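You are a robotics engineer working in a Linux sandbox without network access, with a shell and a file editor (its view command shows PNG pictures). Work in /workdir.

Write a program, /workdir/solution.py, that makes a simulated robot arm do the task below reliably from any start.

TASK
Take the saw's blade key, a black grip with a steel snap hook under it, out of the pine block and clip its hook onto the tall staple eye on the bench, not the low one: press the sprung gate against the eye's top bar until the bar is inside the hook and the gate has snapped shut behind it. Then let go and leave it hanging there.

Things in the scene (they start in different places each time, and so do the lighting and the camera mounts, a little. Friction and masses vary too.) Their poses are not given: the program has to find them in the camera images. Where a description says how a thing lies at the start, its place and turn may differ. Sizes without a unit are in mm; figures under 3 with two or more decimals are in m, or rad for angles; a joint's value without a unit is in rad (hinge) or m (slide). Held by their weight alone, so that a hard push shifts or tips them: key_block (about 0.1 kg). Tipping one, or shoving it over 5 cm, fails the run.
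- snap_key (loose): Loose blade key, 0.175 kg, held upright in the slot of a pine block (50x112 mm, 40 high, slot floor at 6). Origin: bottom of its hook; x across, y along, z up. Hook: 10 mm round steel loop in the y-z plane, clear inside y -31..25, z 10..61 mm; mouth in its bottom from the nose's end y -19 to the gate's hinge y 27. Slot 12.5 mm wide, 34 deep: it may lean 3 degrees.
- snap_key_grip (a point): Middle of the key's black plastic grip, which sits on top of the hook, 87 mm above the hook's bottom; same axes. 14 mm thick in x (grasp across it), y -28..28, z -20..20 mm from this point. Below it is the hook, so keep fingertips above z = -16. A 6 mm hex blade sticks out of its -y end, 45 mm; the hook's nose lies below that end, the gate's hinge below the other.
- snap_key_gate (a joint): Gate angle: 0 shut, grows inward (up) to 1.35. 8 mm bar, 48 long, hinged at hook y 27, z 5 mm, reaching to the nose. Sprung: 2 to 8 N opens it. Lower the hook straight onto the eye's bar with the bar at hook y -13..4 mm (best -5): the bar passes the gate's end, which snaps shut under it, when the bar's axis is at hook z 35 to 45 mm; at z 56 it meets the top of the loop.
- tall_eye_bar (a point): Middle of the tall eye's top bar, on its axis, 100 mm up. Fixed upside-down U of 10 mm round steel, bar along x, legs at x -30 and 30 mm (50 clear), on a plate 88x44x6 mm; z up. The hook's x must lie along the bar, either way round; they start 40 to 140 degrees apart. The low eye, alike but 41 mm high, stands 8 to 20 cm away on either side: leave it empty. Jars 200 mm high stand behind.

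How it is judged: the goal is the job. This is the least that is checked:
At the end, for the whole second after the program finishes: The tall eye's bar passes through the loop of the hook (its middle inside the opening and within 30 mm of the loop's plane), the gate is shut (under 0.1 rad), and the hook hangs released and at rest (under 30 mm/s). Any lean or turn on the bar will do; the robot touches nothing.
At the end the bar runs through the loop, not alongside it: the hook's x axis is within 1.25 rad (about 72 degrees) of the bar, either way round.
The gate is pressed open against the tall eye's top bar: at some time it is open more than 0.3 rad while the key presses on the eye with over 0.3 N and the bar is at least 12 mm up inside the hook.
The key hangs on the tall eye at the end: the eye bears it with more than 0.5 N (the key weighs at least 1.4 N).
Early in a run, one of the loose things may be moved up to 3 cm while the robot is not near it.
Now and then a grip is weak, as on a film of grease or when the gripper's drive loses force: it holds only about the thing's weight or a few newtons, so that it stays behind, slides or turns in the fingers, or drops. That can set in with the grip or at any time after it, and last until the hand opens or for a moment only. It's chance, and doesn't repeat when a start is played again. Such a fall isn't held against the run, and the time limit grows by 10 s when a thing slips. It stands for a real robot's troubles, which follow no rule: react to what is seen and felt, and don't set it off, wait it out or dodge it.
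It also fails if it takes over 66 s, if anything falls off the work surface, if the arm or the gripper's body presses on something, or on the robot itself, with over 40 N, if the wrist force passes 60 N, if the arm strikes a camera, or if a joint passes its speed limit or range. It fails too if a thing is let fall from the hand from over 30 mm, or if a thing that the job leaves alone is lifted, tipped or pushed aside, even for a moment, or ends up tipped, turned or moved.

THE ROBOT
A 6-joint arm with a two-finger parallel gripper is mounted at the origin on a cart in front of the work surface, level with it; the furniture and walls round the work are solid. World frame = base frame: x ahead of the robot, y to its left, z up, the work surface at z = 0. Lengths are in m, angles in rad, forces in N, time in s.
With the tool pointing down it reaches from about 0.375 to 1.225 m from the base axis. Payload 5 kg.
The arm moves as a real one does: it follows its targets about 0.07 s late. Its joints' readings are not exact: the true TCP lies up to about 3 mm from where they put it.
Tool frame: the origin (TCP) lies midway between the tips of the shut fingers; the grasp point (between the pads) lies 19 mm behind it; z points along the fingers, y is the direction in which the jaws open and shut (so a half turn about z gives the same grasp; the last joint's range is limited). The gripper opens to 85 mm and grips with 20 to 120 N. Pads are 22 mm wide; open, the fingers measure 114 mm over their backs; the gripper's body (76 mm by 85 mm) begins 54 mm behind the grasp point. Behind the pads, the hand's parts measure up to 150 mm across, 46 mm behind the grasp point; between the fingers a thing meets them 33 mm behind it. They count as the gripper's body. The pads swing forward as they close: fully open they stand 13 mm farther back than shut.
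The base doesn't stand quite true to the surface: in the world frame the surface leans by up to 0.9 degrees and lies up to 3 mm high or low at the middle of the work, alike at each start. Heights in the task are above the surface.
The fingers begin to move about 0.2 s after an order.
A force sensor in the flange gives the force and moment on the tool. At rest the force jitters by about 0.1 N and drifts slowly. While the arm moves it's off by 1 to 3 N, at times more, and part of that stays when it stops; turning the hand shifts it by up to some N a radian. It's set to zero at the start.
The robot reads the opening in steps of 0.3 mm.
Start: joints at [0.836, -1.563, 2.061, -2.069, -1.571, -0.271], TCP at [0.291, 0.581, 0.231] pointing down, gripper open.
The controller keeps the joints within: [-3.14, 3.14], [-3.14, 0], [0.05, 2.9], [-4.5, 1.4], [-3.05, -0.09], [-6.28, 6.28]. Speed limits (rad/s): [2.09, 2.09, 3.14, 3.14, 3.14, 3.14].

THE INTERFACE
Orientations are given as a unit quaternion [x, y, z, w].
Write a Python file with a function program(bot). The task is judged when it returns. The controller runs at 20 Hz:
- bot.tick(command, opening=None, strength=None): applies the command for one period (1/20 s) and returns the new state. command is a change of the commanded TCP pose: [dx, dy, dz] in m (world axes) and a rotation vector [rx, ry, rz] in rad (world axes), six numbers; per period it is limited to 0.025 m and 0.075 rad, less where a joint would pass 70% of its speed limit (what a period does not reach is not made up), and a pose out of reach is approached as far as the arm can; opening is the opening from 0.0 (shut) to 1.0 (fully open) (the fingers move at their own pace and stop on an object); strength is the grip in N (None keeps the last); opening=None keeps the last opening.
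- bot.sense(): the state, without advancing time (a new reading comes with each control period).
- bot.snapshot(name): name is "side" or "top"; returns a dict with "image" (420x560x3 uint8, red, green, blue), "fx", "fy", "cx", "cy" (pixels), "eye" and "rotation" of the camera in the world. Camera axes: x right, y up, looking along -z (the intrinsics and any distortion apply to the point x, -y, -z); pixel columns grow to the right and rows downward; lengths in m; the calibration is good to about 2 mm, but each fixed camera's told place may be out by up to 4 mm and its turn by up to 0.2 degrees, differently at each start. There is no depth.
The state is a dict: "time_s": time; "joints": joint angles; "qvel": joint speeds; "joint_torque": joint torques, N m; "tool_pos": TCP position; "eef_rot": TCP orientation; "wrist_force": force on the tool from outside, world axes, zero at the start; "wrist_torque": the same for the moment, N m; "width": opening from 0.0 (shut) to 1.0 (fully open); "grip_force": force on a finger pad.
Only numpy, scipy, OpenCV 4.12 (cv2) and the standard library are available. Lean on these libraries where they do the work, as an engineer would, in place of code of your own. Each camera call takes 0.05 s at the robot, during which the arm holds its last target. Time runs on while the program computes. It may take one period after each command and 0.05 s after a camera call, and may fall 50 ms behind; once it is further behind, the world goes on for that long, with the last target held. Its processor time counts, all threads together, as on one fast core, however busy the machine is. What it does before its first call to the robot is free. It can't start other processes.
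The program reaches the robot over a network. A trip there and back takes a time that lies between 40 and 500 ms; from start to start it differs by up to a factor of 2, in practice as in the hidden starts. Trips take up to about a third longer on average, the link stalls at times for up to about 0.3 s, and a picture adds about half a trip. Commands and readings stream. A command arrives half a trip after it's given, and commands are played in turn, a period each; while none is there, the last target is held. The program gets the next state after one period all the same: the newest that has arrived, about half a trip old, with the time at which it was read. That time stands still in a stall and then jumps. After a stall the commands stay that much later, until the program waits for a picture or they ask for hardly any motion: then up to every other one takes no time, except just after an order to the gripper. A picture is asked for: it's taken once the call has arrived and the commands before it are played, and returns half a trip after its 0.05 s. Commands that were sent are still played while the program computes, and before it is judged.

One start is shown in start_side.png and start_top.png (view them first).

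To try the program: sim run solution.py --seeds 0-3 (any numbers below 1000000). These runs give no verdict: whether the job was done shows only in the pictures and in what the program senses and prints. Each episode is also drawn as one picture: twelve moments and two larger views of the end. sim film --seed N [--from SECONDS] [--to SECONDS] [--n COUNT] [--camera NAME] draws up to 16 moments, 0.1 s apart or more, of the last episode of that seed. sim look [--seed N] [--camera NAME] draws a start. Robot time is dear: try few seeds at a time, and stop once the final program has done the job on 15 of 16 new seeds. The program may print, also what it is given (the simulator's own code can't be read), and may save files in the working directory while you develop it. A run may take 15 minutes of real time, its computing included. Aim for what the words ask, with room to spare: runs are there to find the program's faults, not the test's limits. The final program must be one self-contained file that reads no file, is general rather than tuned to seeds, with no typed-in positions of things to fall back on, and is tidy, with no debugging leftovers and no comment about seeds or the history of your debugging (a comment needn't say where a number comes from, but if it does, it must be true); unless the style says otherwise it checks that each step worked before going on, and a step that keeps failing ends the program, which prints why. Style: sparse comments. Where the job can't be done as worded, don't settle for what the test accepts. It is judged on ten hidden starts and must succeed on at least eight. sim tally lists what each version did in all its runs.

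View /workdir/start_side.png

View /workdir/start_top.png

```bash
cd /workdir; ls -la; sim --help; sim run --help; sim look --help; sim film --help; nproc; python3 -c "import matplotlib; print('mpl')"
```

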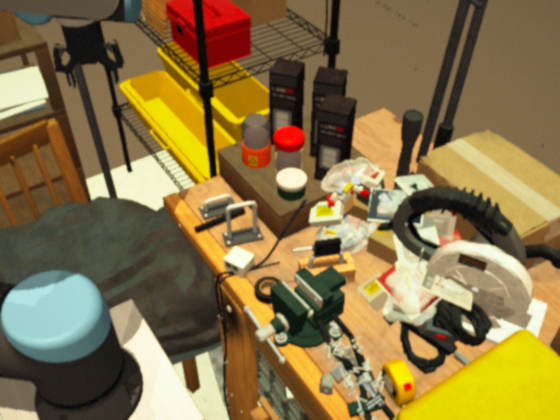

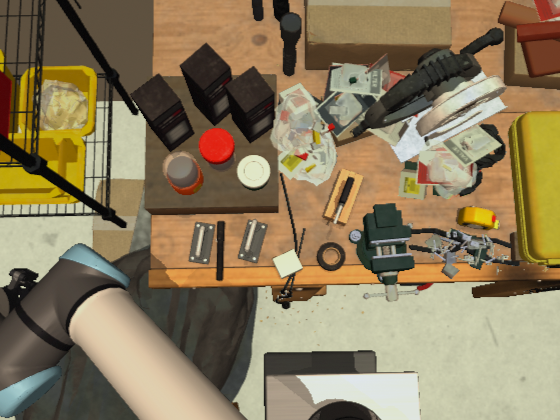

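```text
total 696
drwxr-xr-x  3 agent agent   4096 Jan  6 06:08 .
drwxr-xr-x 23 root  root    4096 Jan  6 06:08 ..
drwxr-xr-x  2 agent agent   4096 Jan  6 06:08 pics
-rw-r--r--  1 agent agent 374509 Jan  1  1970 start_side.png
-rw-r--r--  1 agent agent 321673 Jan  1  1970 start_top.png
usage: sim [-h] {run,look,film,tally} ...

positional arguments:
  {run,look,film,tally}

options:
  -h, --help            show this help message and exit
usage: sim run [-h] [--seeds SEEDS] [--film] program

positional arguments:
  program

options:
  -h, --help     show this help message and exit
  --seeds SEEDS
  --film
usage: sim look [-h] [--seed SEED] [--camera CAMERA]

options:
  -h, --help       show this help message and exit
  --seed SEED
  --camera CAMERA
usage: sim film [-h] [--seed SEED] [--from START] [--to STOP] [--n N]
                [--camera CAMERA]

options:
  -h, --help       show this help message and exit
  --seed SEED
  --from START
  --to STOP
  --n N
  --camera CAMERA
4
Traceback (most recent call last):
  File "<string>", line 1, in <module>
    import matplotlib; print('mpl')
    ^^^^^^^^^^^^^^^^^
ModuleNotFoundError: No module named 'matplotlib'
```

```bash
cd /workdir; mkdir -p data; cat > grab.py <<'E'
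import pickle, time, numpy as np, os
def program(bot):
    s=bot.sense()
    d={n:bot.snapshot(n) for n in ("side","top")}
    d['s']=s
    k=len(os.listdir('data'))
    print(k,s, bot.sense()['time_s'])
    for n in ("side","top"): print({a:b for a,b in d[n].items() if a!='image'})
    pickle.dump(d,open('data/g%d.pkl'%k,'wb'))
E
time sim run grab.py --seeds 0-1; ls data pics; sim tally
```

```text
seed 0: ran (1.82 s)
  peaks (forces smoothed over 0.04 s; joint_speed as a share of its limit): {'wrist_N': 0.03, 'joint_speed': 0.0}
  printed:
    0 {'time_s': 0.0, 'joints': array([ 0.83598272, -1.56330946,  2.06123297, -2.06879349, -1.5707997 ,
           -0.27104486]), 'qvel': array([ 1.43489703e-03, -1.01999113e-03, -3.16906583e-03, -1.45572462e-03,
           -2.42072414e-03, -5.21209012e-05]), 'joint_torque': array([ 3.53409853e-01, -4.28079971e+01, -4.12173262e+01, -4.09829566e+00,
            2.08775057e-03,  4.03457774e-03]), 'tool_pos': array([0.29078765, 0.58132783, 0.2313308 ]), 'eef_rot': array([ 8.50682647e-01,  5.25679591e-01,  3.58366017e-05, -8.64534230e-06]), 'wrist_force': array([0., 0., 0.]), 'wrist_torque': array([-5.81476127e-05, -8.18155488e-04,  4.94910763e-04]), 'grip_force': 0.0, 'width': 1.0002810304449647} 0.4583
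    {'fx': 606.2915050970229, 'fy': 606.2915050970229, 'cx': 276.51704684827666, 'cy': 213.8615259712255, 'eye': array([-0.06571474, -0.68046916,  0.96687157]), 'rotation': array([ 0.39070004, -0.11605115, -0.27817975,  0.86977103])}
    {'fx': 637.4580938847328, 'fy': 637.4580938847328, 'cx': 277.1773335469681, 'cy': 207.63779975083094, 'eye': array([0.26385786, 0.14639583, 1.3833543 ]), 'rotation': array([ 0.06583988, -0.06222877, -0.70293179,  0.7054641 ])}
seed 1: ran (1.89 s)
  peaks (forces smoothed over 0.04 s; joint_speed as a share of its limit): {'wrist_N': 0.03, 'joint_speed': 0.0}
  printed:
    1 {'time_s': 0.0, 'joints': array([ 0.83600367, -1.56329027,  2.06120376, -2.06881433, -1.57079378,
           -0.27098947]), 'qvel': array([-0.00069936,  0.00048451, -0.00271386, -0.00029968,  0.00351826,
            0.00264083]), 'joint_torque': array([ 3.55568857e-01, -4.28210526e+01, -4.12123986e+01, -4.09681711e+00,
            1.30895555e-02,  9.32354757e-03]), 'tool_pos': array([0.29078992, 0.58135246, 0.23133943]), 'eef_rot': array([ 8.50691701e-01,  5.25664937e-01,  4.98292673e-05, -1.57884606e-05]), 'wrist_force': array([0., 0., 0.]), 'wrist_torque': array([0.00948289, 0.00632156, 0.00357326]), 'grip_force': 0.0, 'width': 1.0002810304449647} 0.525
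    {'fx': 606.2915050970229, 'fy': 606.2915050970229, 'cx': 276.51704684827666, 'cy': 213.8615259712255, 'eye': array([-0.04834469, -0.67543608,  0.98998922]), 'rotation': array([ 0.37622329, -0.11301238, -0.27133559,  0.87867015])}
    {'fx': 637.4580938847328, 'fy': 637.4580938847328, 'cx': 277.1773335469681, 'cy': 207.63779975083094, 'eye': array([0.26612754, 0.13497142, 1.38039129]), 'rotation': array([-0.0555653 ,  0.05506399,  0.71173321, -0.69808044])}
2 run
data:
g0.pkl
g1.pkl

pics:
version 1, grab.py: 2 runs, on seeds 0-1; peak wrist force 0 N, highest fall 0 mm, largest shift of a thing to be left alone 0 mm
The program as it stands hasn't run.

real	0m17.299s
user	0m0.059s
sys	0m0.009s
```

```bash
cd /workdir; sed -i 's/^    print(k,s.*/    print(k,bot.sense()["time_s"])/; /for n in ("side","top"): print/d' grab.py; sim run grab.py --seeds 2-11 | grep -v peaks; sim look --seed 3; sim look --seed 3 --camera foo; ls pics; cat > mont.py <<'E'
import pickle,cv2,numpy as np
D=[pickle.load(open(f'data/g{i}.pkl','rb')) for i in range(12)]
t=[cv2.resize(d['top']['image'][130:320,120:440],None,fx=2,fy=2,interpolation=cv2.INTER_CUBIC) for d in D]
cv2.imwrite('m_top.png',np.vstack([np.hstack(t[i:i+3]) for i in range(0,12,3)])[...,::-1])
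t=[cv2.resize(d['side']['image'][150:340,150:410],None,fx=2.4,fy=2.4,interpolation=cv2.INTER_CUBIC) for d in D]
cv2.imwrite('m_side.png',np.vstack([np.hstack(t[i:i+3]) for i in range(0,12,3)])[...,::-1])
E
python3 mont.py
```

View /workdir/m_top.png

View /workdir/m_side.png

```text
seed 2: ran (1.79 s)
  printed:
    2 0.4417
seed 3: ran (1.82 s)
  printed:
    3 0.4417
seed 4: ran (1.96 s)
  printed:
    4 0.575
seed 5: ran (2.12 s)
  printed:
    5 0.7333
seed 6: ran (1.75 s)
  printed:
    6 0.4
seed 7: ran (2.03 s)
  printed:
    7 0.6333
seed 8: ran (1.95 s)
  printed:
    9 0.575
seed 9: ran (1.77 s)
  printed:
    8 0.4083
seed 10: ran (1.92 s)
  printed:
    10 0.5333
seed 11: ran (1.82 s)
  printed:
    11 0.4583
10 run
picture: /workdir/pics/look_1.png
look_1.png
refused: cameras: side, top
```

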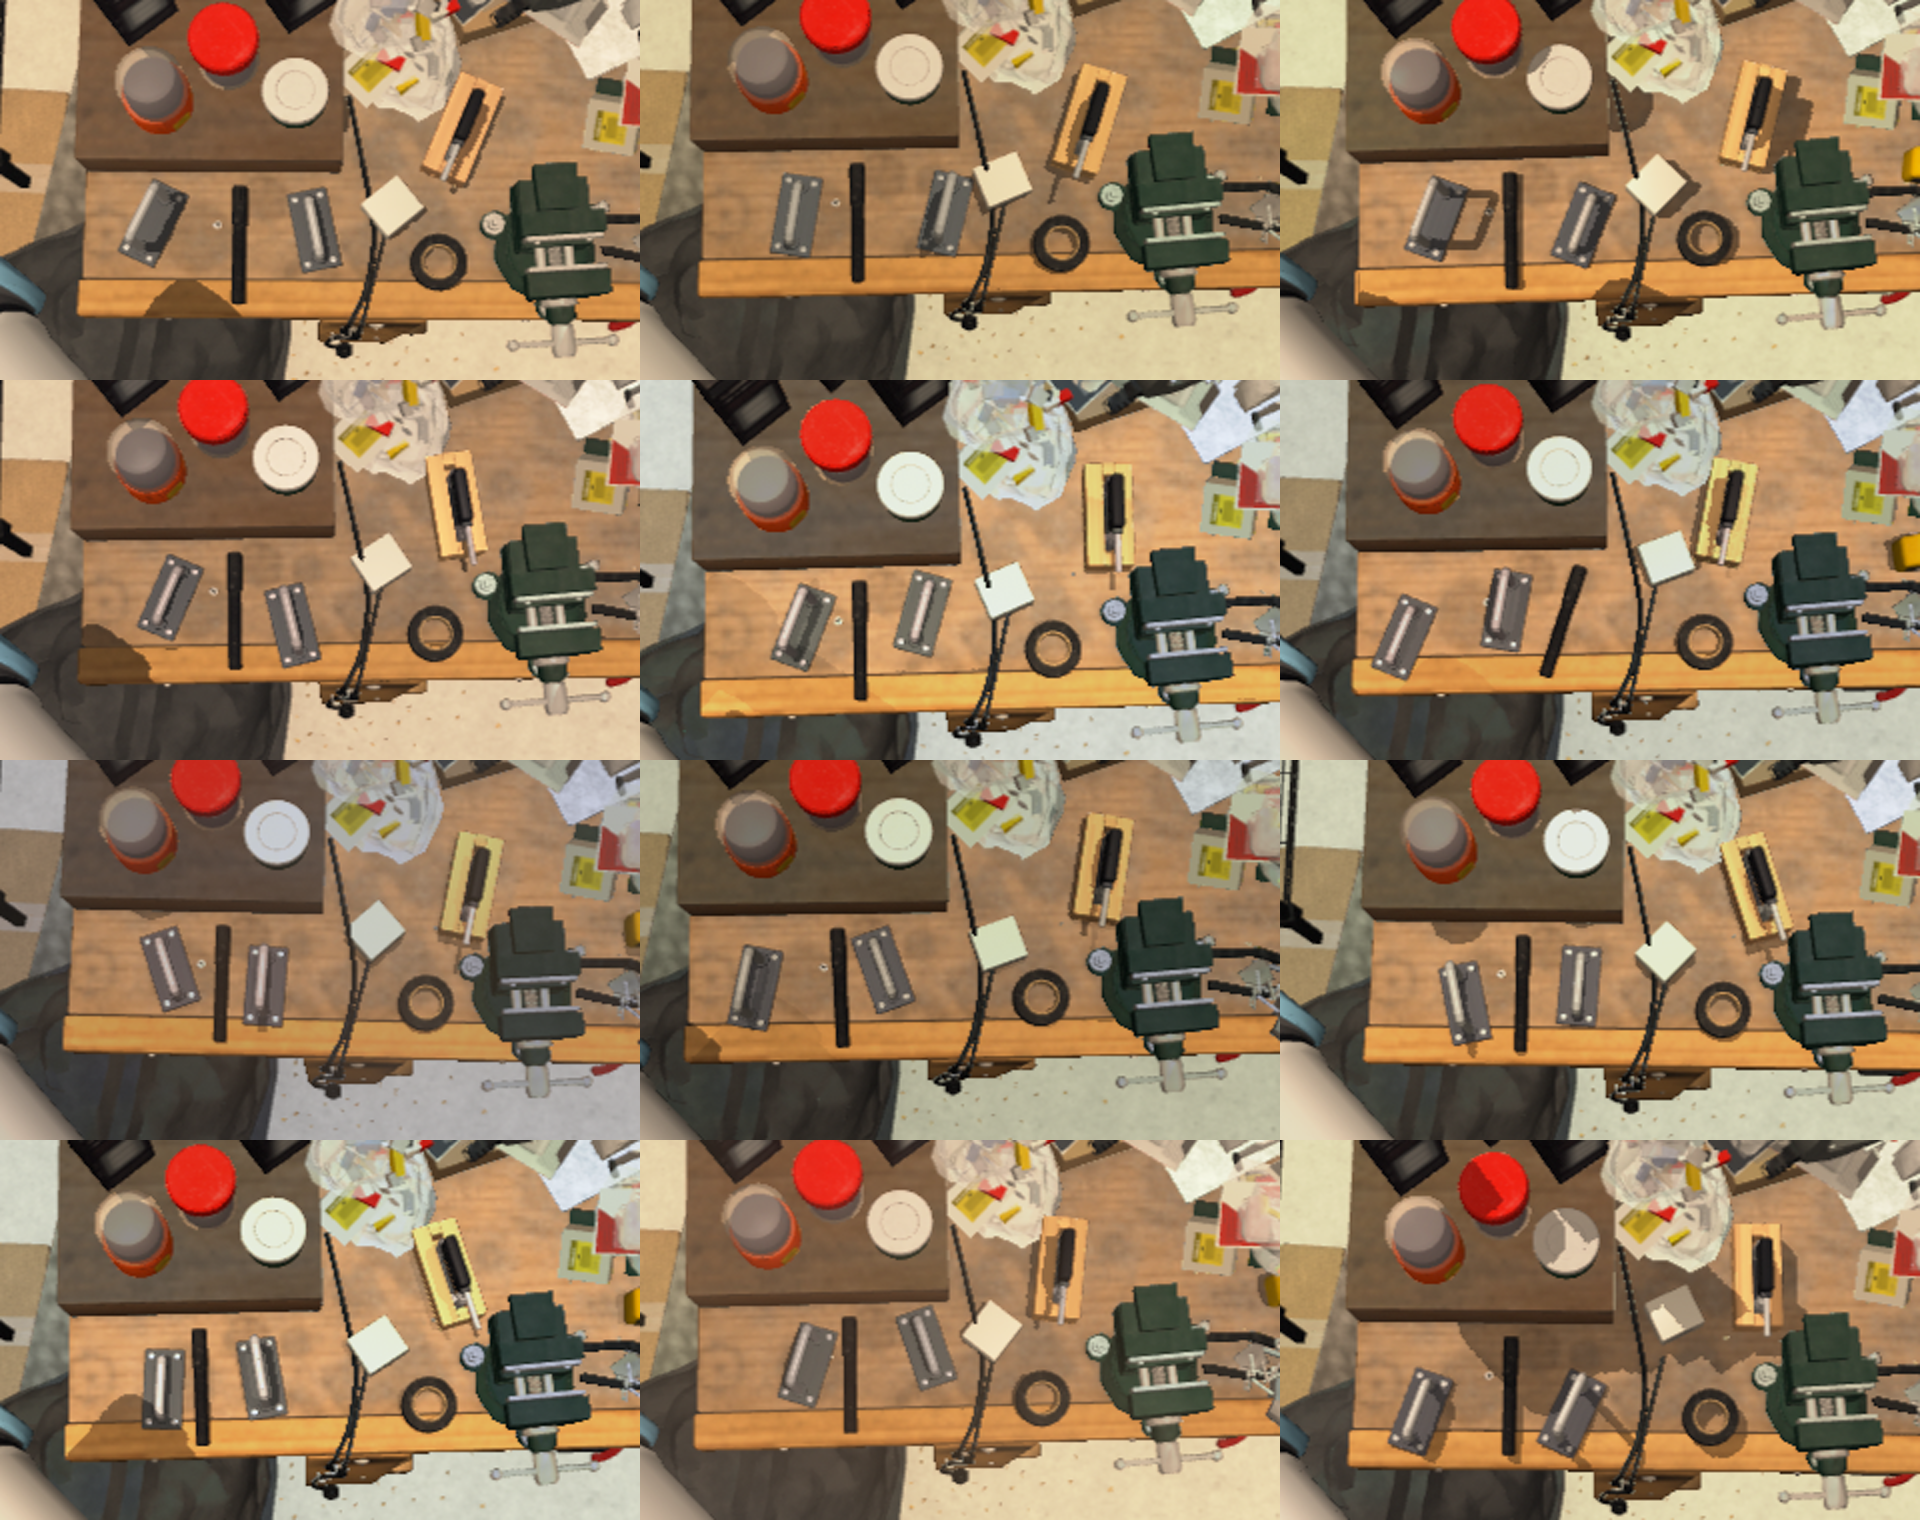

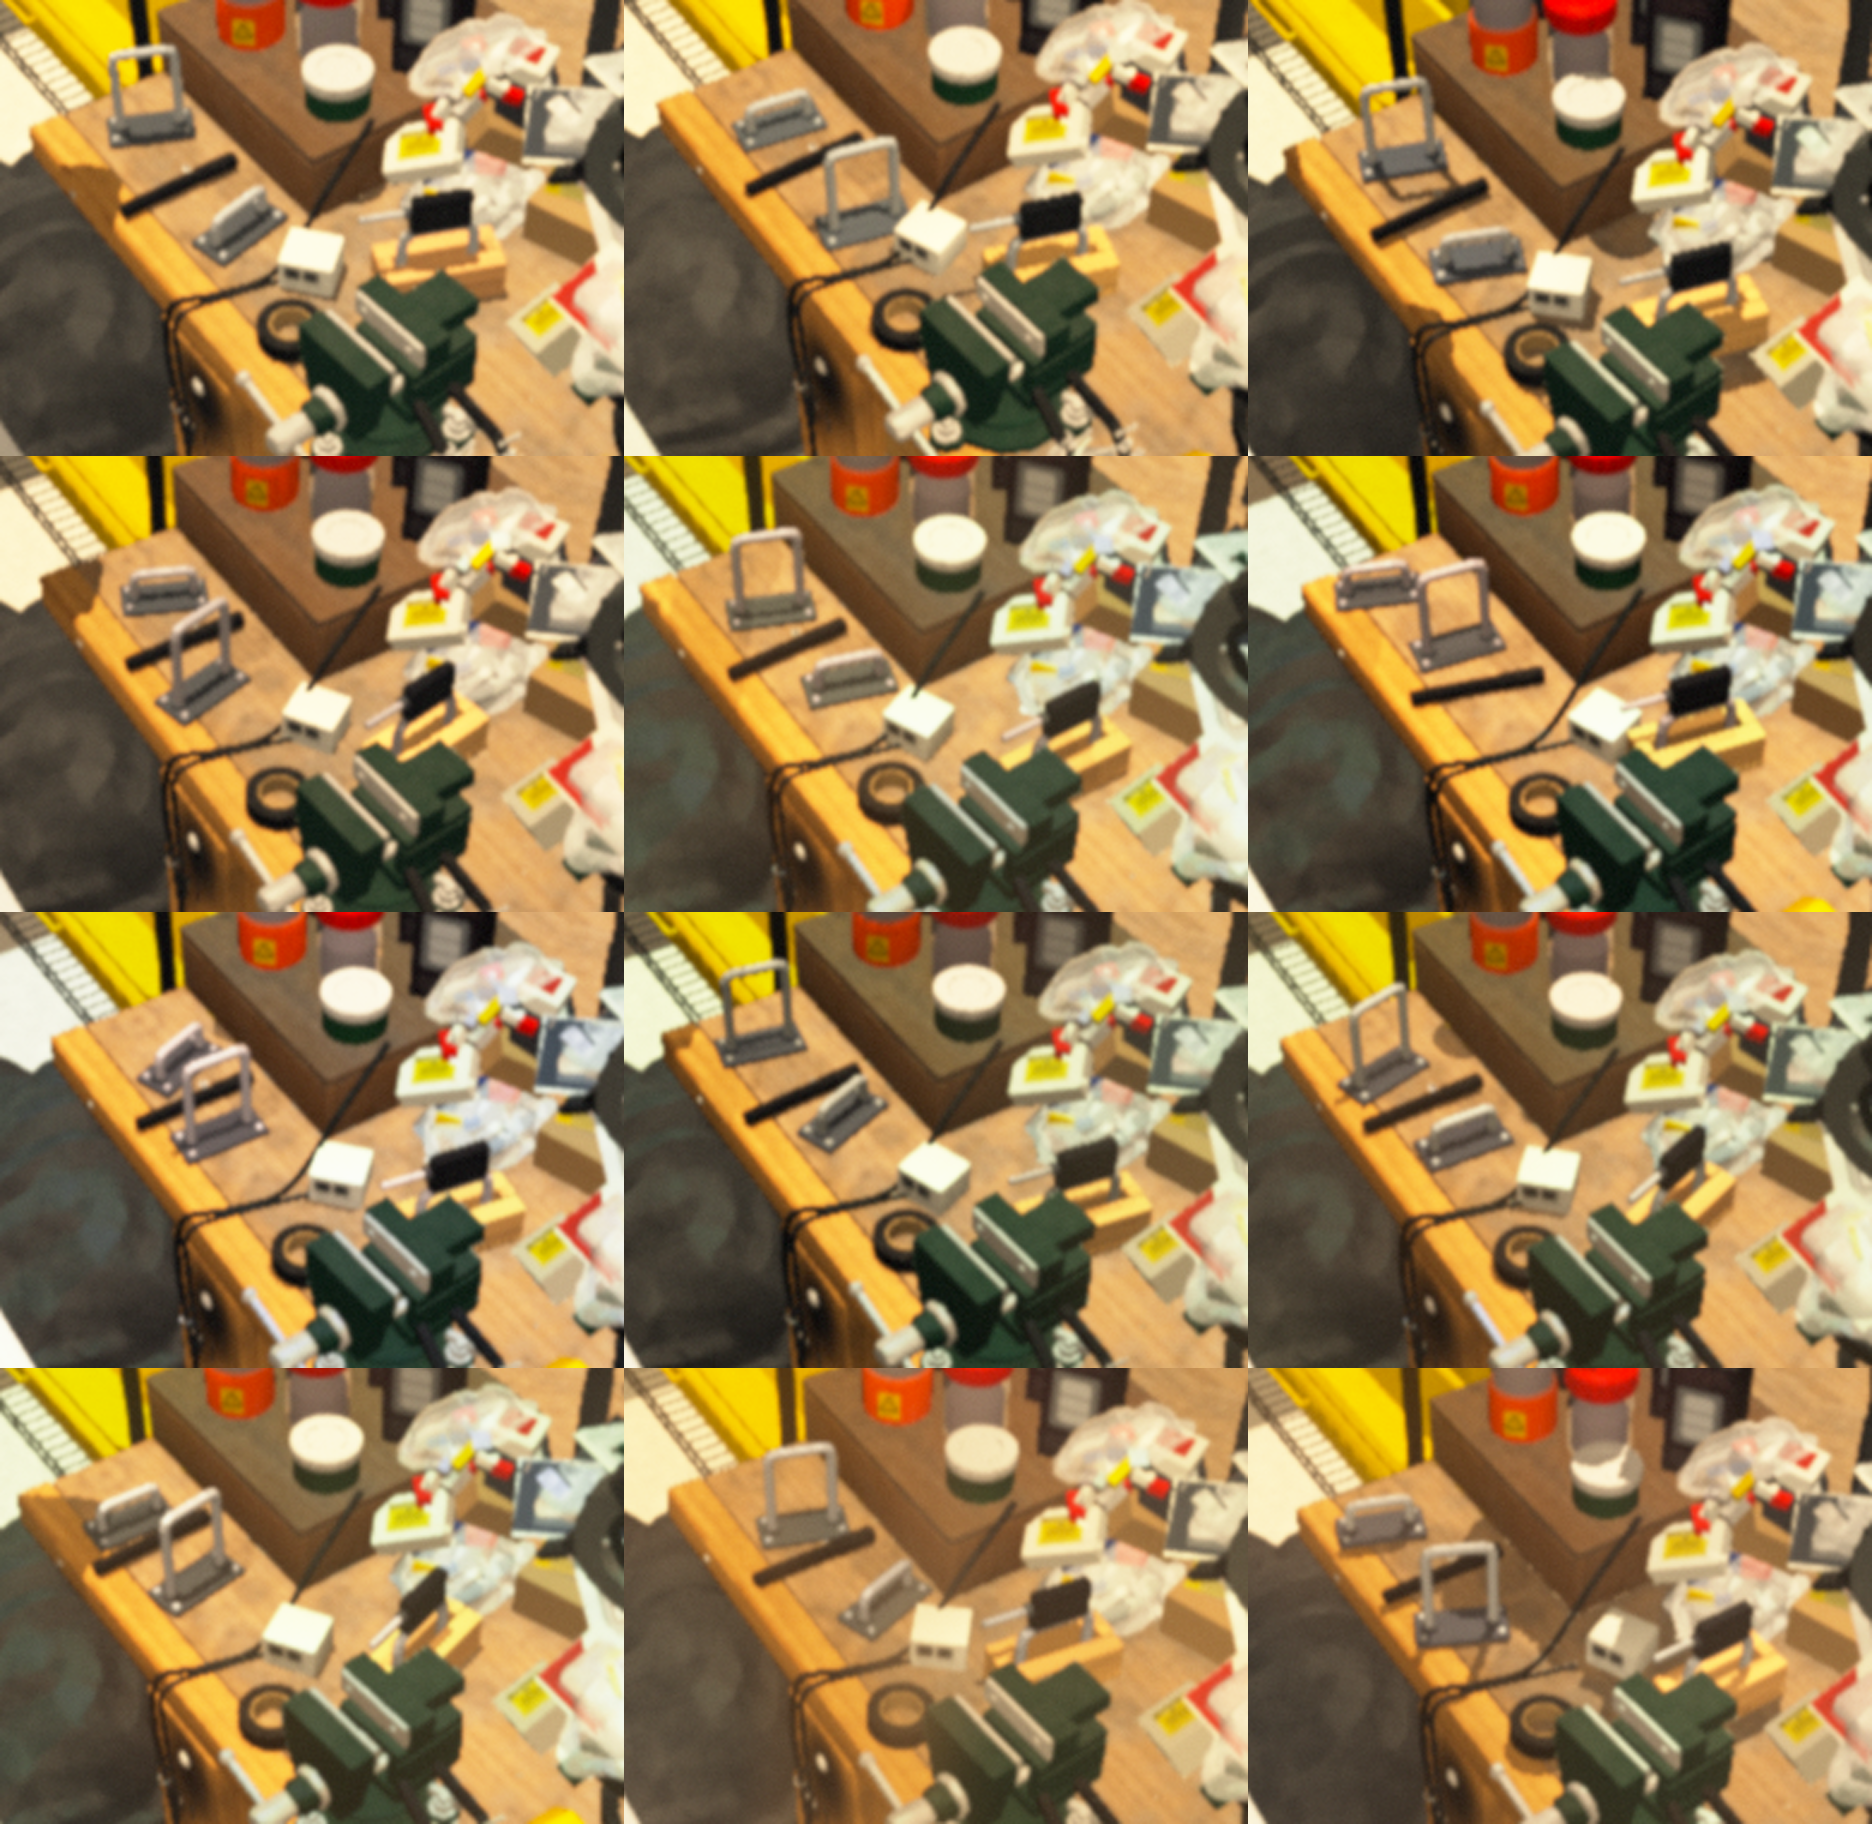

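```bash
cd /workdir; cat > z.py <<'E'
import pickle,cv2,numpy as np
rows=[]
for i,(a,b,c,e) in {0:((170,210),(315,160),(185,160),(290,215)),4:((170,215),(320,160),(185,170),(290,215))}.items():
    d=pickle.load(open(f'data/g{i}.pkl','rb'))
    f=lambda n,p:cv2.resize(d[n]['image'][p[1]:p[1]+75,p[0]:p[0]+75],None,fx=6.5,fy=6.5,interpolation=cv2.INTER_CUBIC)
    rows.append(np.hstack([f('top',a),f('top',b),f('side',c),f('side',e)]))
cv2.imwrite('z.png',np.vstack(rows)[...,::-1])
E
python3 z.py
```

View /workdir/z.png

View /workdir/pics/look_1.png

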